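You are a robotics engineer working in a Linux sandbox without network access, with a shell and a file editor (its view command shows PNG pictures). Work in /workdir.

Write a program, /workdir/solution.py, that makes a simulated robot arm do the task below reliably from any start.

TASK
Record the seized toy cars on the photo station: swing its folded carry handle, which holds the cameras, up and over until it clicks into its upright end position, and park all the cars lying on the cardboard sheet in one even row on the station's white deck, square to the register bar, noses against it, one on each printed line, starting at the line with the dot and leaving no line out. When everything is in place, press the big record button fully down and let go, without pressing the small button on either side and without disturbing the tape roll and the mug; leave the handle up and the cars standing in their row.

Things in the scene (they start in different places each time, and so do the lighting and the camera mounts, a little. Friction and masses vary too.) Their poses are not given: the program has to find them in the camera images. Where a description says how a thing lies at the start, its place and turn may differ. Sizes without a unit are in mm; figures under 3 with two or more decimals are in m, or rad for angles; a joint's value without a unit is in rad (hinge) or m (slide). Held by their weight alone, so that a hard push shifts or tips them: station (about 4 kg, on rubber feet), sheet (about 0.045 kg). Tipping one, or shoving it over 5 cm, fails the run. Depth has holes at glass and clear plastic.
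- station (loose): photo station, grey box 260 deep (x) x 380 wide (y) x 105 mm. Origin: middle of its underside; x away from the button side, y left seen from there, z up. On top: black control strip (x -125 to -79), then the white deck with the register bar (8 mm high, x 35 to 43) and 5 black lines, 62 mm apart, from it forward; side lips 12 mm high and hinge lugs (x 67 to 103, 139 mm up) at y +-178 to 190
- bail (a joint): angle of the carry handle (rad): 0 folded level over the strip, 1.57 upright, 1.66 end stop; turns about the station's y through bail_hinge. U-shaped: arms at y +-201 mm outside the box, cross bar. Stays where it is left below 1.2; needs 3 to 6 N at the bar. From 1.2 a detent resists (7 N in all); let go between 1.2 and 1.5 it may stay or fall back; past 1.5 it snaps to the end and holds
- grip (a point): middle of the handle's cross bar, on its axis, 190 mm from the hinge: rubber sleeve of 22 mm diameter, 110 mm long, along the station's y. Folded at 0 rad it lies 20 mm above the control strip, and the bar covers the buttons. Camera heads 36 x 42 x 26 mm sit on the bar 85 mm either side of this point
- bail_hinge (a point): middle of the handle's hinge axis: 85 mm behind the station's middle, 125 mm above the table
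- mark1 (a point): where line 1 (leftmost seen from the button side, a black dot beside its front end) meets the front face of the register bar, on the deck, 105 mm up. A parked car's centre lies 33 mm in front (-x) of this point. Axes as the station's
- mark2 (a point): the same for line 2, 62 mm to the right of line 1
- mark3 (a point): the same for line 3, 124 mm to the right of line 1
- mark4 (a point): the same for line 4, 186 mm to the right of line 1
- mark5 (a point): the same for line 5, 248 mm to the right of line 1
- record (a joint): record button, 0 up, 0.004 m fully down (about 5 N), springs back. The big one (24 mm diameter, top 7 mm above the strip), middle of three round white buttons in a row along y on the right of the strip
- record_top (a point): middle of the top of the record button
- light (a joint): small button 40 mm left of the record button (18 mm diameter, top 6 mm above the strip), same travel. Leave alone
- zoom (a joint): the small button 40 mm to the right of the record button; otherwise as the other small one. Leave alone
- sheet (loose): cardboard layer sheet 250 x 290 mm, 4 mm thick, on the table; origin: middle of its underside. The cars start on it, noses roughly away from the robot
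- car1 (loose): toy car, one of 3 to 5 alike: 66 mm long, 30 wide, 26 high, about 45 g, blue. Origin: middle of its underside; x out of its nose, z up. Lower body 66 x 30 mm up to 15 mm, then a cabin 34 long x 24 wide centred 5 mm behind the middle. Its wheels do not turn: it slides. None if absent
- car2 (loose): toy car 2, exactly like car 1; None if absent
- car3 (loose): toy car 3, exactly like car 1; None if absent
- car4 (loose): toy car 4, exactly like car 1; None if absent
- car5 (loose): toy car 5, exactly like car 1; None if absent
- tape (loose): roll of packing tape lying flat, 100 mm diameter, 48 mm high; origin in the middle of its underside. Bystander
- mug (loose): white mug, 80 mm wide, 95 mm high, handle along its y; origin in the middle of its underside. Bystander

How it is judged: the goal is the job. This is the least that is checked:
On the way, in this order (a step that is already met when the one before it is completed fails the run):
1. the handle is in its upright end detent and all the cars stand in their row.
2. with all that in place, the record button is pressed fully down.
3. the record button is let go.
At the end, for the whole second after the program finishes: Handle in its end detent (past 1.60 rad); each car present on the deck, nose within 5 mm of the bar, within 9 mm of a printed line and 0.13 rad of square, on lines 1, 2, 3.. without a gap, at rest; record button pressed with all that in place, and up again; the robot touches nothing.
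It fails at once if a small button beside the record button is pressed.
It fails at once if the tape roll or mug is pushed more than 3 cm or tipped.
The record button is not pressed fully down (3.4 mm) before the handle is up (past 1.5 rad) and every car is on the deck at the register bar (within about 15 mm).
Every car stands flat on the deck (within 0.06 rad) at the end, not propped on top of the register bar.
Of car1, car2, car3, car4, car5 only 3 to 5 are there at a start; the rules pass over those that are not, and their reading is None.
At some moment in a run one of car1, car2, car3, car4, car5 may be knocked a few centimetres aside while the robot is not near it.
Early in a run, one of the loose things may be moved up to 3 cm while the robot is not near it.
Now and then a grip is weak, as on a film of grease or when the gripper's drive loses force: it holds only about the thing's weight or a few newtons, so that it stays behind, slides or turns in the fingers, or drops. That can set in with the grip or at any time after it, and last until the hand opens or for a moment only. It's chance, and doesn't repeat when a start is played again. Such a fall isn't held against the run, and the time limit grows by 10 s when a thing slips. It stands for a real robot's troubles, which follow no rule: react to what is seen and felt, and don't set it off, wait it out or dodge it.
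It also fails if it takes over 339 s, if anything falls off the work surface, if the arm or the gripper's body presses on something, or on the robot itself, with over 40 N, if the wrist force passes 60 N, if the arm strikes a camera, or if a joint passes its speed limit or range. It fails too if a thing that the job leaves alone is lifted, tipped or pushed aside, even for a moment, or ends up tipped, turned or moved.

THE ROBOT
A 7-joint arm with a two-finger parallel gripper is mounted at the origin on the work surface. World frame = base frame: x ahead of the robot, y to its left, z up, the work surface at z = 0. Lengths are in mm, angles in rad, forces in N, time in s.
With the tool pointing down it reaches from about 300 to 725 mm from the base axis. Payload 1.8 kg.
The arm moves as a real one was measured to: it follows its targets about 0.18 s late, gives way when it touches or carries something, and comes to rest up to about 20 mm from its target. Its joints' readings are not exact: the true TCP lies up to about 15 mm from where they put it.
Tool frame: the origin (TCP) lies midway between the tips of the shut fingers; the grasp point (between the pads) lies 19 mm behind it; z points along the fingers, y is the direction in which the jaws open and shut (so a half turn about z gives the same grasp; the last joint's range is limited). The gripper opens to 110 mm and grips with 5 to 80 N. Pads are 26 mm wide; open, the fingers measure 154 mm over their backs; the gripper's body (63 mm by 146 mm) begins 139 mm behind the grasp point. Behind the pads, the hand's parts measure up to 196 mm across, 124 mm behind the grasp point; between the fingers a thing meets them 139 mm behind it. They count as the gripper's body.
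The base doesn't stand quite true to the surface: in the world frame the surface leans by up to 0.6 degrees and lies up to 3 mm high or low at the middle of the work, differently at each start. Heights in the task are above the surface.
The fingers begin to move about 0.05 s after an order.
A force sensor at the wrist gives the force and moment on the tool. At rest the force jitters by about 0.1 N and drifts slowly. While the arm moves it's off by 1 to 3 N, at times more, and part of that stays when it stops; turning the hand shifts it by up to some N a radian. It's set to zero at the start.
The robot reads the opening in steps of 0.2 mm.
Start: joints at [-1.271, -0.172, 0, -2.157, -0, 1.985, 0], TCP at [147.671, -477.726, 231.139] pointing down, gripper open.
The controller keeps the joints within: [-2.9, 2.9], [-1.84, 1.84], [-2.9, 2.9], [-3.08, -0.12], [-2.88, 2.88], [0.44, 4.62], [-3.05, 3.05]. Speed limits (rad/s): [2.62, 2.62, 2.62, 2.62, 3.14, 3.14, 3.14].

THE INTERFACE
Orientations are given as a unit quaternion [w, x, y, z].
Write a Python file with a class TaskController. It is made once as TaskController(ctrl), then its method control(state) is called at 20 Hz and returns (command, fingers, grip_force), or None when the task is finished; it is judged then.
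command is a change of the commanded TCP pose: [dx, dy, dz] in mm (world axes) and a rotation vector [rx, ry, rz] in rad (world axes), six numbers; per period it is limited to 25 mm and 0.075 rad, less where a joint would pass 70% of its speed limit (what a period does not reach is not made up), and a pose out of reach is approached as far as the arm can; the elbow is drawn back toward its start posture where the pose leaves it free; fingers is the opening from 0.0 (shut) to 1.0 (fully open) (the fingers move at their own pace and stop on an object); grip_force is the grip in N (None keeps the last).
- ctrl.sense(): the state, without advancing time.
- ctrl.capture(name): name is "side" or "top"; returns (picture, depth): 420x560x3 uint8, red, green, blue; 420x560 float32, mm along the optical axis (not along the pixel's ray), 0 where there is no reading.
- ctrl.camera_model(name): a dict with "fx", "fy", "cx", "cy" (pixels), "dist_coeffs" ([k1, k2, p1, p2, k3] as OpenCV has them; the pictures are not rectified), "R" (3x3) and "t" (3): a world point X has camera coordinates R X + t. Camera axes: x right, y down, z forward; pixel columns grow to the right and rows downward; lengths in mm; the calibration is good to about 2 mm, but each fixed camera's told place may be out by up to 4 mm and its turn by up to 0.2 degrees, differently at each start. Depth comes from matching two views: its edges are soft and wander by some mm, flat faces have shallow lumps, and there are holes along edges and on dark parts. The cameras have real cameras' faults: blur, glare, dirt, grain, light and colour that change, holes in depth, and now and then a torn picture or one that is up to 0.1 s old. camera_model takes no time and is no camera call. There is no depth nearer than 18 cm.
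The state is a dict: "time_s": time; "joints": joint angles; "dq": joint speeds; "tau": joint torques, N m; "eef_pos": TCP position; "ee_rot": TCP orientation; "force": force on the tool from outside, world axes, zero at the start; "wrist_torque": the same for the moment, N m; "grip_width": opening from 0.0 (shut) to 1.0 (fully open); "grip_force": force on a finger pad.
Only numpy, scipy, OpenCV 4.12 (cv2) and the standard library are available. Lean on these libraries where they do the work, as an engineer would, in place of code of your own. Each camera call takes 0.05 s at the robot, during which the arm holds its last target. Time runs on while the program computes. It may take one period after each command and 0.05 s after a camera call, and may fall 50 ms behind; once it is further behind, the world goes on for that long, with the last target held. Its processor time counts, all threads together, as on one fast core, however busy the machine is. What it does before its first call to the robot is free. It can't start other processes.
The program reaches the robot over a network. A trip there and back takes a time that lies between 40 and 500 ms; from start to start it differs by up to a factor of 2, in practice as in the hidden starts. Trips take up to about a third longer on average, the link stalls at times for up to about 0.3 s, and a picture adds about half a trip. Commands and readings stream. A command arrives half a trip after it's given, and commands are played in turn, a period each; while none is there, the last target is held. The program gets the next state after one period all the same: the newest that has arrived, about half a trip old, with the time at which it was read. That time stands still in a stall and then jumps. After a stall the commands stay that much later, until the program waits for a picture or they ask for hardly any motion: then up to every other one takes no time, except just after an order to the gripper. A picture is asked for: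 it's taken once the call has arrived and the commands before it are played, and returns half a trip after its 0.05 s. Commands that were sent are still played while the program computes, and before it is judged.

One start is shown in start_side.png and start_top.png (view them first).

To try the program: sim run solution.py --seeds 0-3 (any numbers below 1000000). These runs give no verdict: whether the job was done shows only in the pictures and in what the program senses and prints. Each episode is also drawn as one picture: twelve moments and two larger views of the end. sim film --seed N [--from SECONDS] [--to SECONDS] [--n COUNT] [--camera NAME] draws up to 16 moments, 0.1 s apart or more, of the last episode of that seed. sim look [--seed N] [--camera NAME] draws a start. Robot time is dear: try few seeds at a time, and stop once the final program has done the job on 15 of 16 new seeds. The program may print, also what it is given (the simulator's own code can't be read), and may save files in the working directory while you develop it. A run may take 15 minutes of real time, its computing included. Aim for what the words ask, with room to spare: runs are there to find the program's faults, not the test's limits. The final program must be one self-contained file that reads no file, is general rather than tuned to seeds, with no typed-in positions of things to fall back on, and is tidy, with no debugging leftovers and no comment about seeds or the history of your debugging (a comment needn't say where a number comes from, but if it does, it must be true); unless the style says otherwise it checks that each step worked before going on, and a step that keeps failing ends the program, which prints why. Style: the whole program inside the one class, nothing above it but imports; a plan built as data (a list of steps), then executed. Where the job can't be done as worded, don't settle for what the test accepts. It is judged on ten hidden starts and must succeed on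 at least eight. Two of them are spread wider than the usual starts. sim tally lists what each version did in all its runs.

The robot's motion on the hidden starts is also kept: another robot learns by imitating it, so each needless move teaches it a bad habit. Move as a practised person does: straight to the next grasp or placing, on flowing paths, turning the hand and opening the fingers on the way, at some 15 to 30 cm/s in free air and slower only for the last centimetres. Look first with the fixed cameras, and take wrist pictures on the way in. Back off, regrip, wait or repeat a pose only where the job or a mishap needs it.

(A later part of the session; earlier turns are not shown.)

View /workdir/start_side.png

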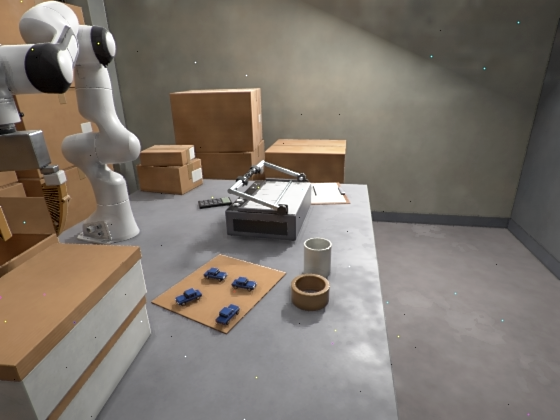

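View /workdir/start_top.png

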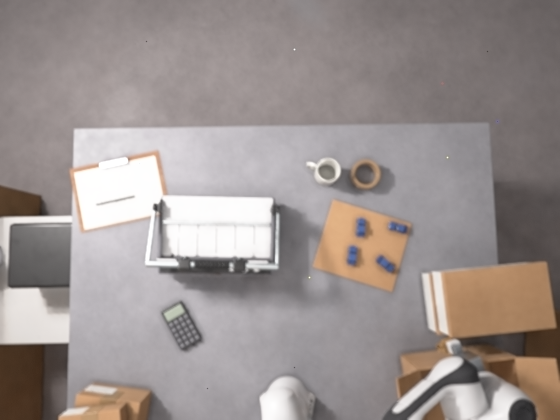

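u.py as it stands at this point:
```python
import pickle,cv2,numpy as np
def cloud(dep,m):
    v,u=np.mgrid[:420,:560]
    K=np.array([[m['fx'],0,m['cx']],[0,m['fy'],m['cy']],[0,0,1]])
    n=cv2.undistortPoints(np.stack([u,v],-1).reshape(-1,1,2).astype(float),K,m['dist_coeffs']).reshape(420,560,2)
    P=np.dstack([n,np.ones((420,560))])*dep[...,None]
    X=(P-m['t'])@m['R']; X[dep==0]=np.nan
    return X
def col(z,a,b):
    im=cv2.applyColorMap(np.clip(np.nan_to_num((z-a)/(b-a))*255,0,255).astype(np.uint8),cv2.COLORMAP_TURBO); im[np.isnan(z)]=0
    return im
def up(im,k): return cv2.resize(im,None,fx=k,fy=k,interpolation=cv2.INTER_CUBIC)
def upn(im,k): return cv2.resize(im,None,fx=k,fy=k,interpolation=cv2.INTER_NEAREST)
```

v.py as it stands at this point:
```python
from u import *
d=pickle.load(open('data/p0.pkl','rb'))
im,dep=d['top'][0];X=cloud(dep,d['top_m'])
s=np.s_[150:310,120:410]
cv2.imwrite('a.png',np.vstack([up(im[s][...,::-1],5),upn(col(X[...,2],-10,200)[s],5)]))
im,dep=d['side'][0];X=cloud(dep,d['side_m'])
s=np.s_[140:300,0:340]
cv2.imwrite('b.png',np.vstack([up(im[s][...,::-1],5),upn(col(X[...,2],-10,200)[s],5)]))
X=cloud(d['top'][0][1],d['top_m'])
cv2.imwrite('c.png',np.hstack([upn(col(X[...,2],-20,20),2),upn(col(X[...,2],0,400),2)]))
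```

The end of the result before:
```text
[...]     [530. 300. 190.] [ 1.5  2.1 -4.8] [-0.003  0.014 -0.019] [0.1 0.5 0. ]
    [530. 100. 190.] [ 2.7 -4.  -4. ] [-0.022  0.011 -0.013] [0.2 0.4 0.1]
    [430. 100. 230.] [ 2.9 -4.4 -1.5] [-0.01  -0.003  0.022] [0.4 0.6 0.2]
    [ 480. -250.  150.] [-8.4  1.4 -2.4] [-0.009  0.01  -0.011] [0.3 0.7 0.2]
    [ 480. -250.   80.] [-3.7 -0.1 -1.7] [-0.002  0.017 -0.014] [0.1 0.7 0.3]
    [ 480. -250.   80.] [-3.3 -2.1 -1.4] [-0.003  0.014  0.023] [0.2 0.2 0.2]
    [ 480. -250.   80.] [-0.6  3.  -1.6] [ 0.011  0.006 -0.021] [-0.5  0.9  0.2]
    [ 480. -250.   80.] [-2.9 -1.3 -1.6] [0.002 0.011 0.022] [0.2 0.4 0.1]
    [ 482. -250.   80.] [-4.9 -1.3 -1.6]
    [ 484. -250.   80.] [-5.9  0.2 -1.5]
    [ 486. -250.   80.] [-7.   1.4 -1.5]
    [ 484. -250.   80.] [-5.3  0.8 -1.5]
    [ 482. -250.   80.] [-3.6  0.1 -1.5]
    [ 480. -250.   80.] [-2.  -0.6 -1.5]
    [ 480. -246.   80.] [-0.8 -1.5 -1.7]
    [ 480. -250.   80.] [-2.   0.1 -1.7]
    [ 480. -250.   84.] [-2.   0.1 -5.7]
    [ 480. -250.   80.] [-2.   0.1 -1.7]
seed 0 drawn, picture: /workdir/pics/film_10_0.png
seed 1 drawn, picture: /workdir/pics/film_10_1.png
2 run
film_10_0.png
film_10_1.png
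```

```bash
cd /workdir; cat >> u.py <<'E'
from scipy.spatial.transform import Rotation as Ro
DH=[(0,333,0),(0,0,-1),(0,316,1),(82.5,0,1),(-82.5,384,-1),(0,0,1),(88,0,1)]
def fk(q):
    T=np.eye(4);Ts=[]
    for (a,d,al),t in zip(DH,q):
        al*=np.pi/2;c,s,ca,sa=np.cos(t),np.sin(t),np.cos(al),np.sin(al)
        T=T@np.array([[c,-s,0,a],[s*ca,c*ca,-sa,-d*sa],[s*sa,c*sa,ca,d*ca],[0,0,0,1]]);Ts.append(T)
    return Ts
def rot(st): return Ro.from_quat(np.roll(st['ee_rot'],-1)).as_matrix()
def proj(X,m): return cv2.projectPoints(np.asarray(X,float).reshape(-1,1,3),cv2.Rodrigues(m['R'])[0],m['t'],np.array([[m['fx'],0,m['cx']],[0,m['fy'],m['cy']],[0,0,1]]),m['dist_coeffs'])[0][:,0]
E
cat > v.py <<'E'
from u import *
np.set_printoptions(suppress=True,precision=3,linewidth=150)
d=pickle.load(open('data/m0.pkl','rb'))
for s in d['shots'][:5]:
    st=s['st'];T=fk(st['joints'])[-1]
    print(T[:3,:3].T@(st['eef_pos']-T[:3,3]),Ro.from_matrix(T[:3,:3].T@rot(st)).as_rotvec(),st['joints'],st['grip_width'])
for n in('side','top'):
  ims=[]
  for s in d['shots'][1:]+d['shots'][:1]:
    st=s['st'];R=rot(st);p=st['eef_pos'];w=st['grip_width']*55
    m=d[n+'_m'];c=proj(p+R@[0,0,-90],m)[0].astype(int)
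    im=cv2.copyMakeBorder(s[n][0],100,100,100,100,0)[c[1]+40:c[1]+160,c[0]+50:c[0]+150]
    im=up(im[...,::-1],4).copy()
    for q in proj([p+R@[0,w,0],p+R@[0,-w,0]],m):
        cv2.circle(im,tuple(((q-c+[50.5,60.5])*4).astype(int)),3,(0,0,255),-1)
    ims.append(im)
  cv2.imwrite('a.png' if n=='side' else 'b.png',np.vstack([np.hstack(ims[i:i+4]) for i in(0,4,8)]))
for st,p,q in d['log'][60:130:2]: print(round(st['time_s'],2),p,st['eef_pos']-p,st['force'],st['grip_width'])
E
python3 v.py
```

View /workdir/a.png

View /workdir/b.png

View /workdir/pics/film_10_0.png

```text
[ -0.   -0.  348.3] [ 0.  0. -0.] [-1.271 -0.173  0.    -2.16  -0.     1.985  0.   ] 1.0
[ -0.   -0.  348.3] [ 0. -0. -0.] [-0.444 -0.47   0.272 -2.303  0.132  1.84   1.319] 0.5995475113122172
[ -0.    0.  348.3] [-0. -0.  0.] [ 0.143 -0.307  0.273 -2.291  0.098  1.983  1.919] 0.5995475113122172
[ -0.    0.  348.3] [-0. -0.  0.] [ 0.243  0.287  0.084 -1.421 -0.025  1.712  1.916] 0.5995475113122172
[ -0.   -0.  348.3] [ 0. -0.  0.] [ 0.404  0.209  0.119 -1.807 -0.025  2.001  0.551] 0.2692307692307693
3.38 [ 253.166 -277.501  295.167] [-28.7   -51.392  -0.438] [-0.383 -0.723 -0.485] 0.5995475113122172
3.48 [ 265.007 -261.354  294.09 ] [-30.077 -54.467   0.325] [ 0.265 -0.156 -0.072] 0.5995475113122172
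3.58 [ 277.44 -244.4   292.96] [-31.364 -56.716   1.137] [-0.376 -0.344 -0.835] 0.5995475113122172
3.67 [ 290.295 -226.87   291.791] [-32.447 -58.34    1.752] [-0.494 -0.076 -0.797] 0.5995475113122172
3.77 [ 303.404 -208.995  290.6  ] [-33.221 -59.379   2.118] [0.354 0.407 0.086] 0.5995475113122172
3.88 [ 316.596 -191.005  289.4  ] [-33.611 -59.831   2.251] [-0.472  0.302 -0.991] 0.5995475113122172
3.98 [ 329.705 -173.13   288.209] [-33.624 -59.652   2.22 ] [-1.021  0.394 -1.496] 0.5995475113122172
4.08 [ 342.56 -155.6   287.04] [-33.441 -58.668   2.126] [-0.122  0.427 -0.054] 0.5995475113122172
4.17 [ 354.993 -138.646  285.91 ] [-33.219 -56.844   1.901] [ 0.29  -0.045  0.303] 0.5995475113122172
4.28 [ 366.834 -122.499  284.833] [-33.708 -53.916   1.015] [1.253 0.171 0.108] 0.5995475113122172
4.38 [ 377.915 -107.389  283.826] [-35.058 -50.19   -0.035] [ 0.995 -0.101  1.227] 0.5995475113122172
4.47 [388.067 -93.546 282.903] [-36.809 -46.037  -1.051] [0.249 0.399 0.23 ] 0.5995475113122172
4.58 [397.12 -81.2  282.08] [-37.504 -42.273  -1.421] [0.857 0.099 0.707] 0.5995475113122172
4.67 [404.906 -70.582 281.372] [-36.678 -38.436  -1.065] [ 0.315 -0.694 -0.477] 0.5995475113122172
4.78 [411.256 -61.923 280.795] [-34.234 -34.099  -0.69 ] [ 0.181 -0.006  0.223] 0.5995475113122172
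4.88 [416.001 -55.453 280.364] [-30.302 -28.702  -0.788] [0.504 0.465 0.45 ] 0.5995475113122172
4.97 [418.972 -51.402 280.093] [-25.24  -22.062  -1.364] [-0.168 -0.046  0.641] 0.5995475113122172
5.08 [420. -50. 280.] [-19.381 -14.178  -2.193] [-0.352  0.576 -0.001] 0.5995475113122172
5.17 [420. -50. 280.] [-13.885  -6.629  -3.091] [ 0.049 -0.177  0.211] 0.5995475113122172
5.28 [420. -50. 280.] [-10.009  -0.875  -3.921] [ 0.66   0.242 -0.226] 0.5995475113122172
5.38 [420. -50. 280.] [-8.312  1.873 -4.282] [ 0.084  0.247 -0.491] 0.5995475113122172
5.47 [420. -50. 280.] [-8.077  2.082 -4.169] [-0.109  0.069 -0.05 ] 0.5995475113122172
5.58 [420. -50. 280.] [-8.293  1.469 -3.852] [ 0.077 -0.107  0.026] 0.5995475113122172
5.67 [420. -50. 280.] [-8.466  1.023 -3.556] [-0.059  0.059  0.019] 0.5995475113122172
5.78 [420. -50. 280.] [-8.5    0.973 -3.373] [-0.323  0.136  0.122] 0.5995475113122172
5.88 [420. -50. 280.] [-8.469  1.13  -3.323] [-0.223 -0.167  0.066] 0.5995475113122172
5.97 [420. -50. 280.] [-8.429  1.312 -3.326] [-0.33   0.047  0.043] 0.5995475113122172
6.08 [420. -50. 280.] [-8.387  1.422 -3.343] [-0.18  -0.07   0.186] 0.5995475113122172
6.17 [420. -50. 280.] [-8.363  1.458 -3.354] [-0.26   0.032 -0.008] 0.5995475113122172
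6.28 [420. -50. 280.] [-8.356  1.496 -3.377] [-0.199 -0.005  0.166] 0.5995475113122172
6.8 [420.    -47.507 279.501] [-8.268 -0.776 -3.159] [-0.113  0.102 -0.217] 0.5995475113122172
6.9 [420.    -40.434 278.087] [-8.265 -7.863 -1.747] [-0.138  0.014  0.042] 0.5995475113122172
7.0 [420.    -29.391 275.878] [ -8.236 -18.448   0.5  ] [-0.177 -0.404  0.022] 0.5995475113122172
7.1 [420.    -14.991 272.998] [ -7.88  -29.888   3.278] [-0.419 -0.6    0.173] 0.5995475113122172
7.2 [420.      2.158 269.568] [ -7.064 -40.157   6.255] [-0.651 -0.495 -0.29 ] 0.5995475113122172
```

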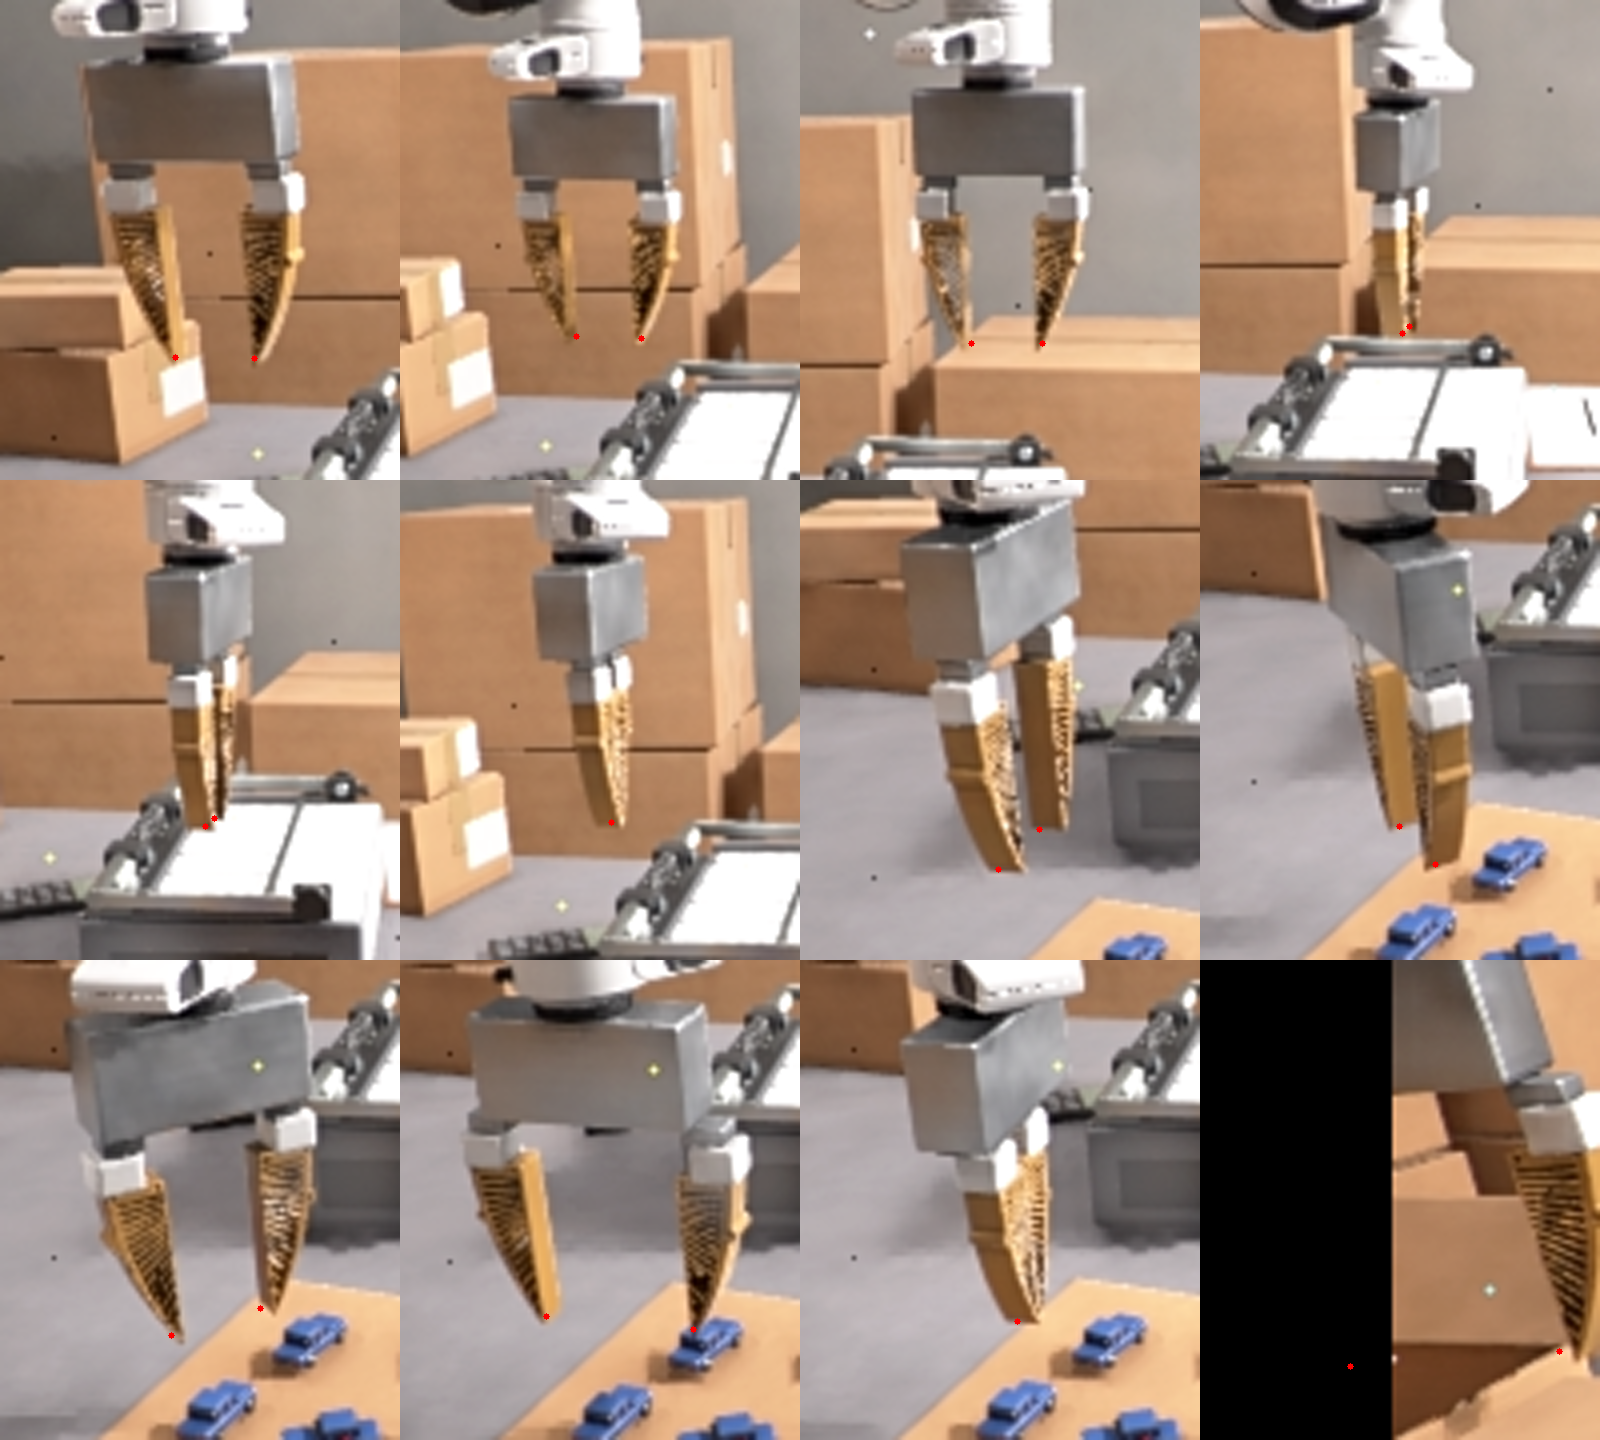

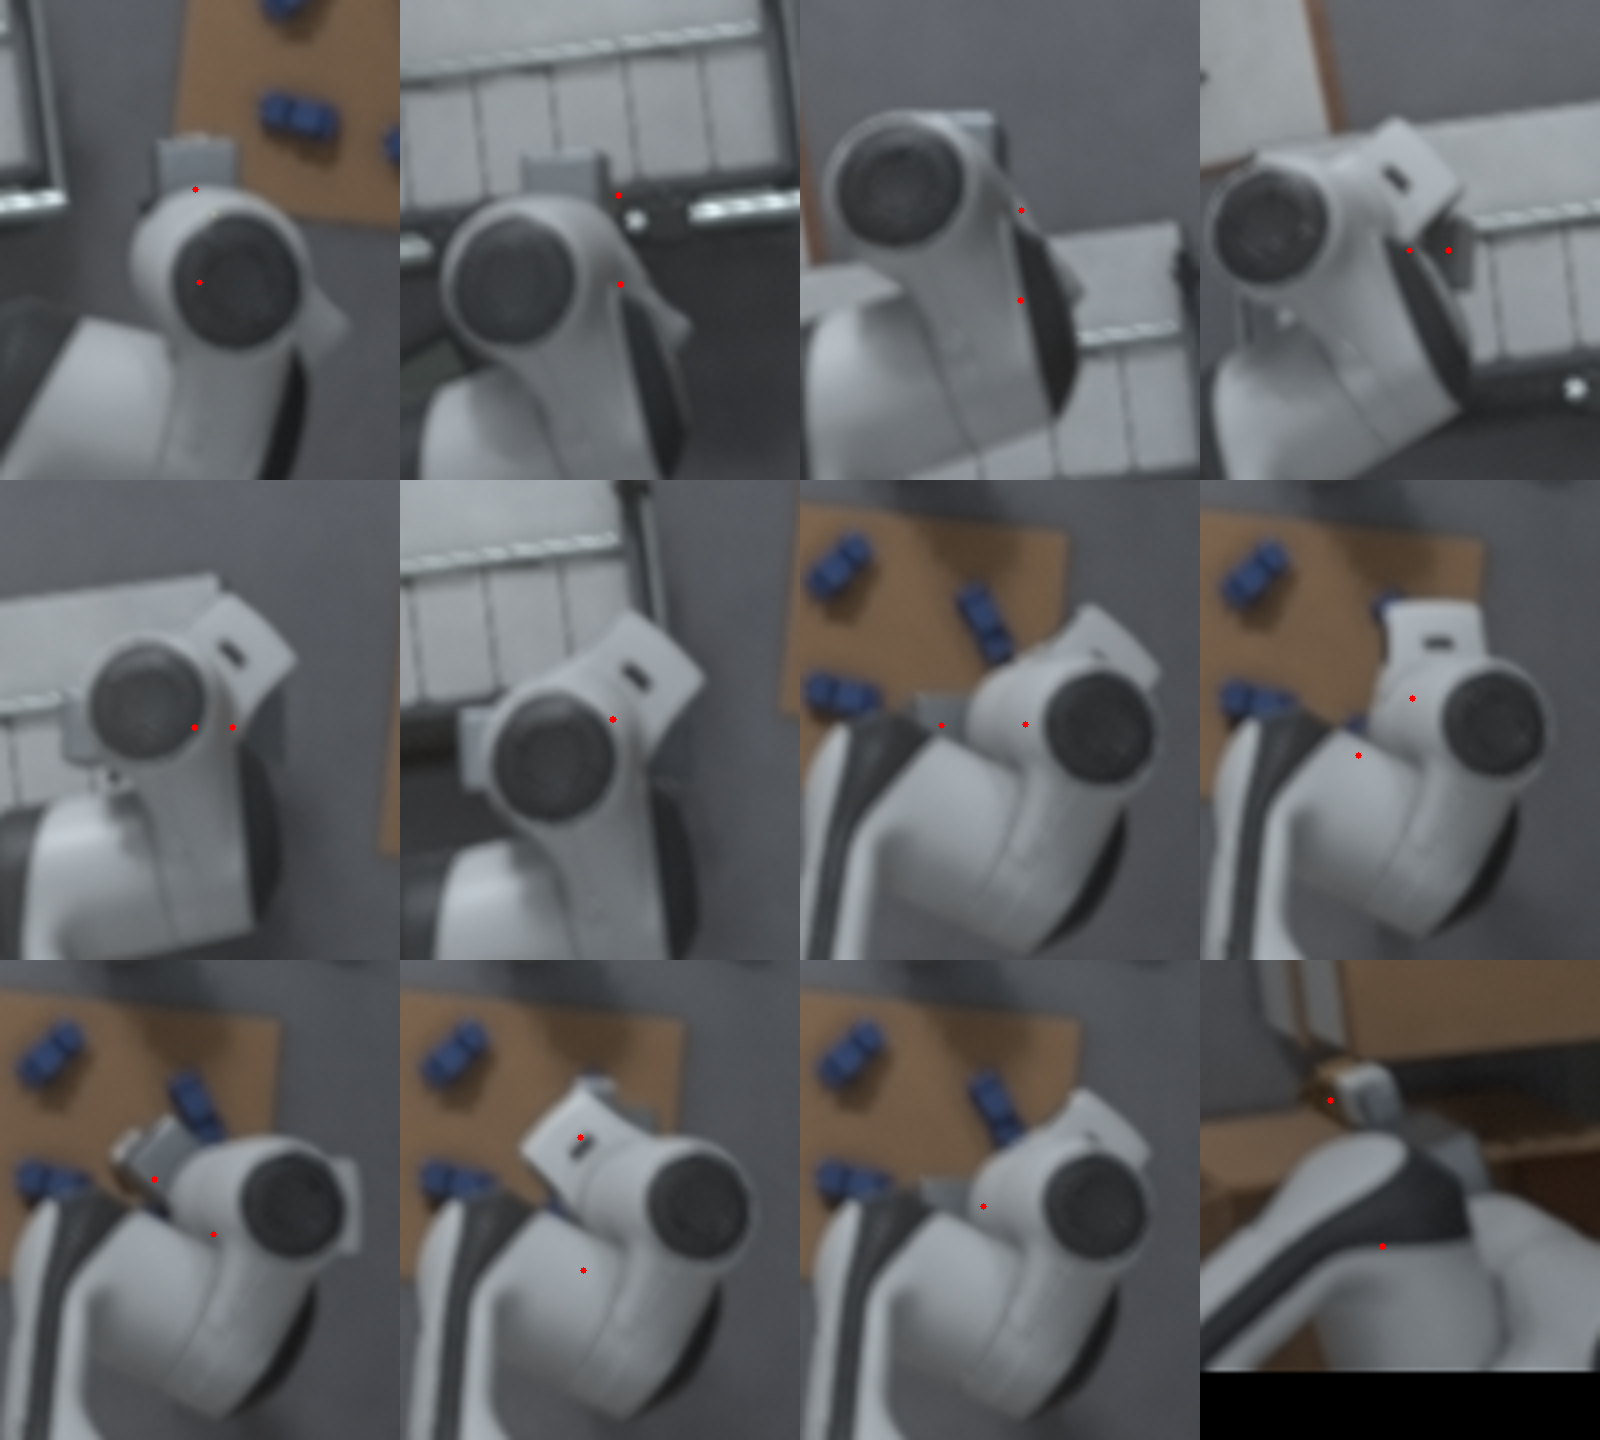

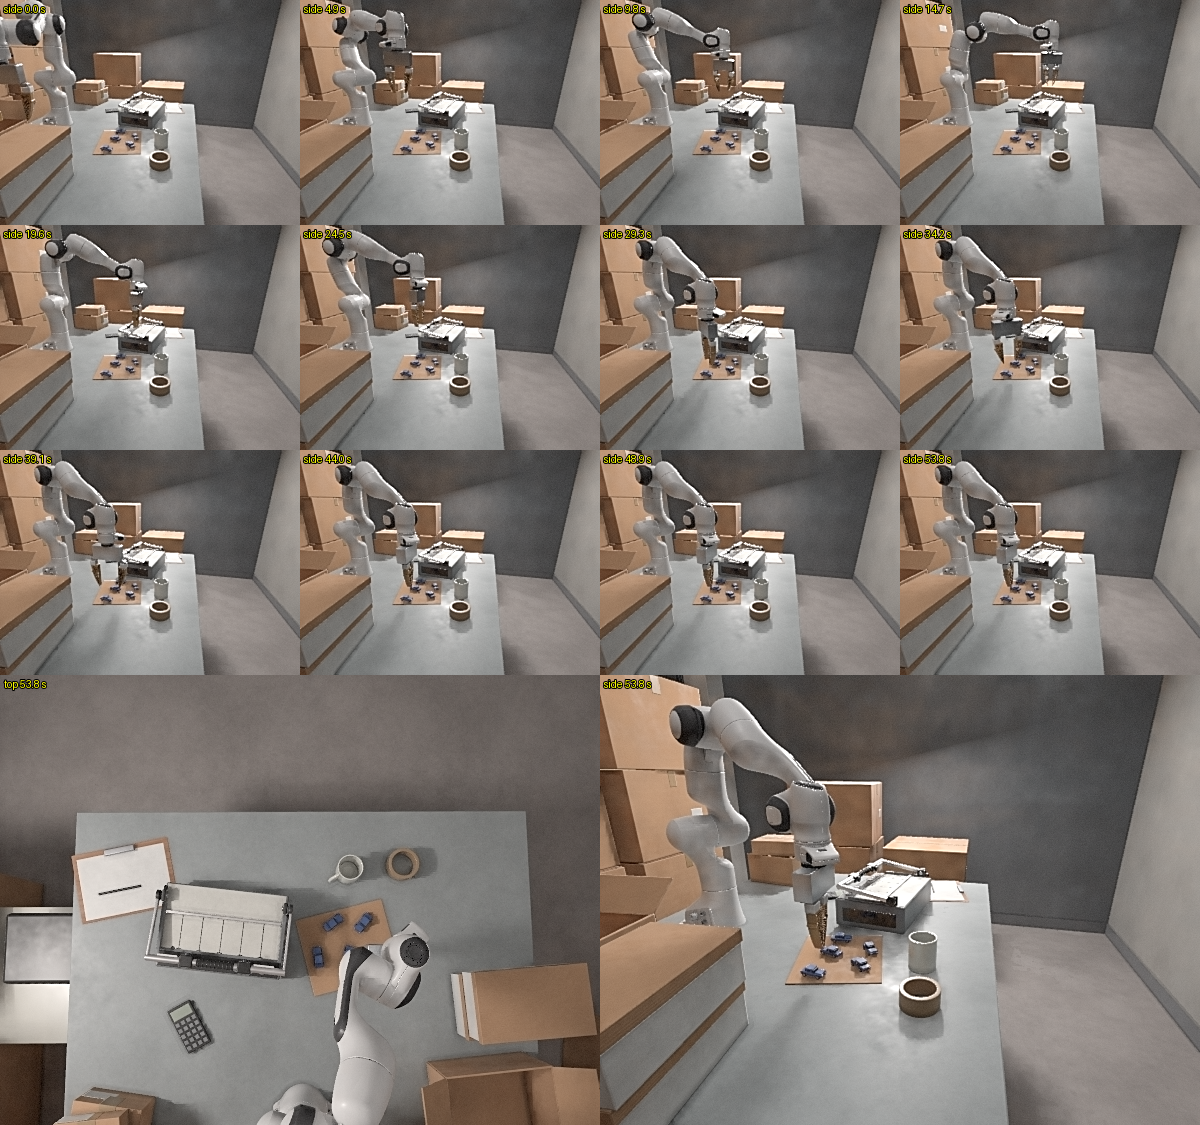

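```bash
cd /workdir; cat >> u.py <<'E'
np.set_printoptions(suppress=True,precision=2,linewidth=170)
def plane(X):
    P=X.reshape(-1,3);P=P[(abs(P[:,2])<30)&(P[:,0]>200)&(P[:,0]<850)&(abs(P[:,1])<500)]
    A=np.c_[P[:,0]-500,P[:,1],np.ones(len(P))];k=np.ones(len(P),bool)
    for th in(12,7,5,5,5):
        c=np.linalg.lstsq(A[k],P[k,2],rcond=None)[0];r=P[:,2]-A@c;k=abs(r)<th
    return c,r[k].std()
E
cat > v.py <<'E'
from u import *
for k in range(8):
    d=pickle.load(open(f'data/p{k}.pkl','rb'));o=[]
    for n in('top','side'):
        for i in (0,1):
            c,s=plane(cloud(d[n][i][1],d[n+'_m']));o+=[c*[1e3,1e3,1],round(s,1)]
    print(k,*o)
d=pickle.load(open(f'data/p0.pkl','rb'))
ims=[]
for n in ('top','side'):
  r=[]
  for i in (0,1,2):
    X=cloud(d[n][i][1],d[n+'_m']);c,_=plane(X);r.append(col(X[...,2]-c[0]*(X[...,0]-500)-c[1]*X[...,1]-c[2],-10,10))
  ims.append(np.hstack(r))
cv2.imwrite('a.png',np.vstack(ims))
ims=[]
for f in('m0','m1'):
  d=pickle.load(open(f'data/{f}.pkl','rb'))
  r=[]
  for j in (1,3,5,7,10):
    s=d['shots'][j];st=s['st'];X=cloud(s['side'][1],d['side_m']).reshape(-1,3)
    L=(X-st['eef_pos'])@rot(st);L=L[(abs(L[:,0])<60)&(abs(L[:,1])<110)&(L[:,2]<15)&(L[:,2]>-320)]
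    im=np.zeros((900,330,3),np.uint8)
    for p in L:
        cv2.circle(im,(int(p[1]*1.5+165),int(p[2]*1.5+490)),1,(255,255,255),-1)
        if -225<p[2]<-160:cv2.circle(im,(int(p[1]*1.5+165),int(p[0]*1.5+600)),1,(0,255,255),-1)
        if -150<p[2]:cv2.circle(im,(int(p[1]*1.5+165),int(p[0]*1.5+780)),1,(0,255,int(-p[2]*1.6)),-1)
    cv2.rectangle(im,(int(165-109.5),600-47),(int(165+109.5),600+47),(0,0,255));cv2.line(im,(0,780),(330,780),(0,0,255));cv2.line(im,(0,490),(330,490),(0,0,255));cv2.line(im,(0,490-237),(330,490-237),(0,0,255))
    r.append(im)
  ims.append(np.hstack(r))
cv2.imwrite('b.png',np.vstack(ims))
E
python3 v.py
```

View /workdir/a.png

View /workdir/b.png

```text
0 [-0.2   6.52  1.16] 2.7 [0.41 6.97 0.95] 2.7 [-3.85  7.97  4.33] 1.9 [-4.07  8.25  4.37] 1.9
1 [3.62 7.54 3.44] 2.7 [4.6 6.9 3.7] 2.7 [ 3.4   9.24 -1.19] 2.0 [ 2.33  8.6  -1.26] 2.1
2 [-5.86 -0.36  0.73] 2.7 [-5.39  0.67  0.7 ] 2.7 [-10.07   0.66   4.56] 2.0 [-10.6    0.7    4.53] 2.0
3 [11.45  0.7  -5.97] 2.7 [11.02 -0.05 -6.05] 2.7 [ 9.59 -2.42 -9.53] 2.2 [10.14 -1.93 -9.39] 2.2
4 [-9.75  2.65  1.  ] 2.7 [-8.61  2.06  0.96] 2.7 [-9.63 -0.61  1.26] 2.1 [-10.45  -1.     1.14] 2.1
5 [ 0.81  8.11 -0.81] 2.7 [ 0.87  7.87 -0.78] 2.7 [-0.72  8.92  0.31] 2.1 [-0.82  9.12  0.46] 2.1
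6 [8.4  7.85 1.19] 2.7 [7.41 6.62 1.07] 2.6 [1.71 8.13 1.35] 2.2 [1.41 7.85 1.15] 2.1
7 [-4.84  0.08  4.75] 2.7 [-5.51  0.35  4.7 ] 2.7 [-3.97  0.86  3.83] 2.2 [-4.18  1.36  3.96] 2.3
```

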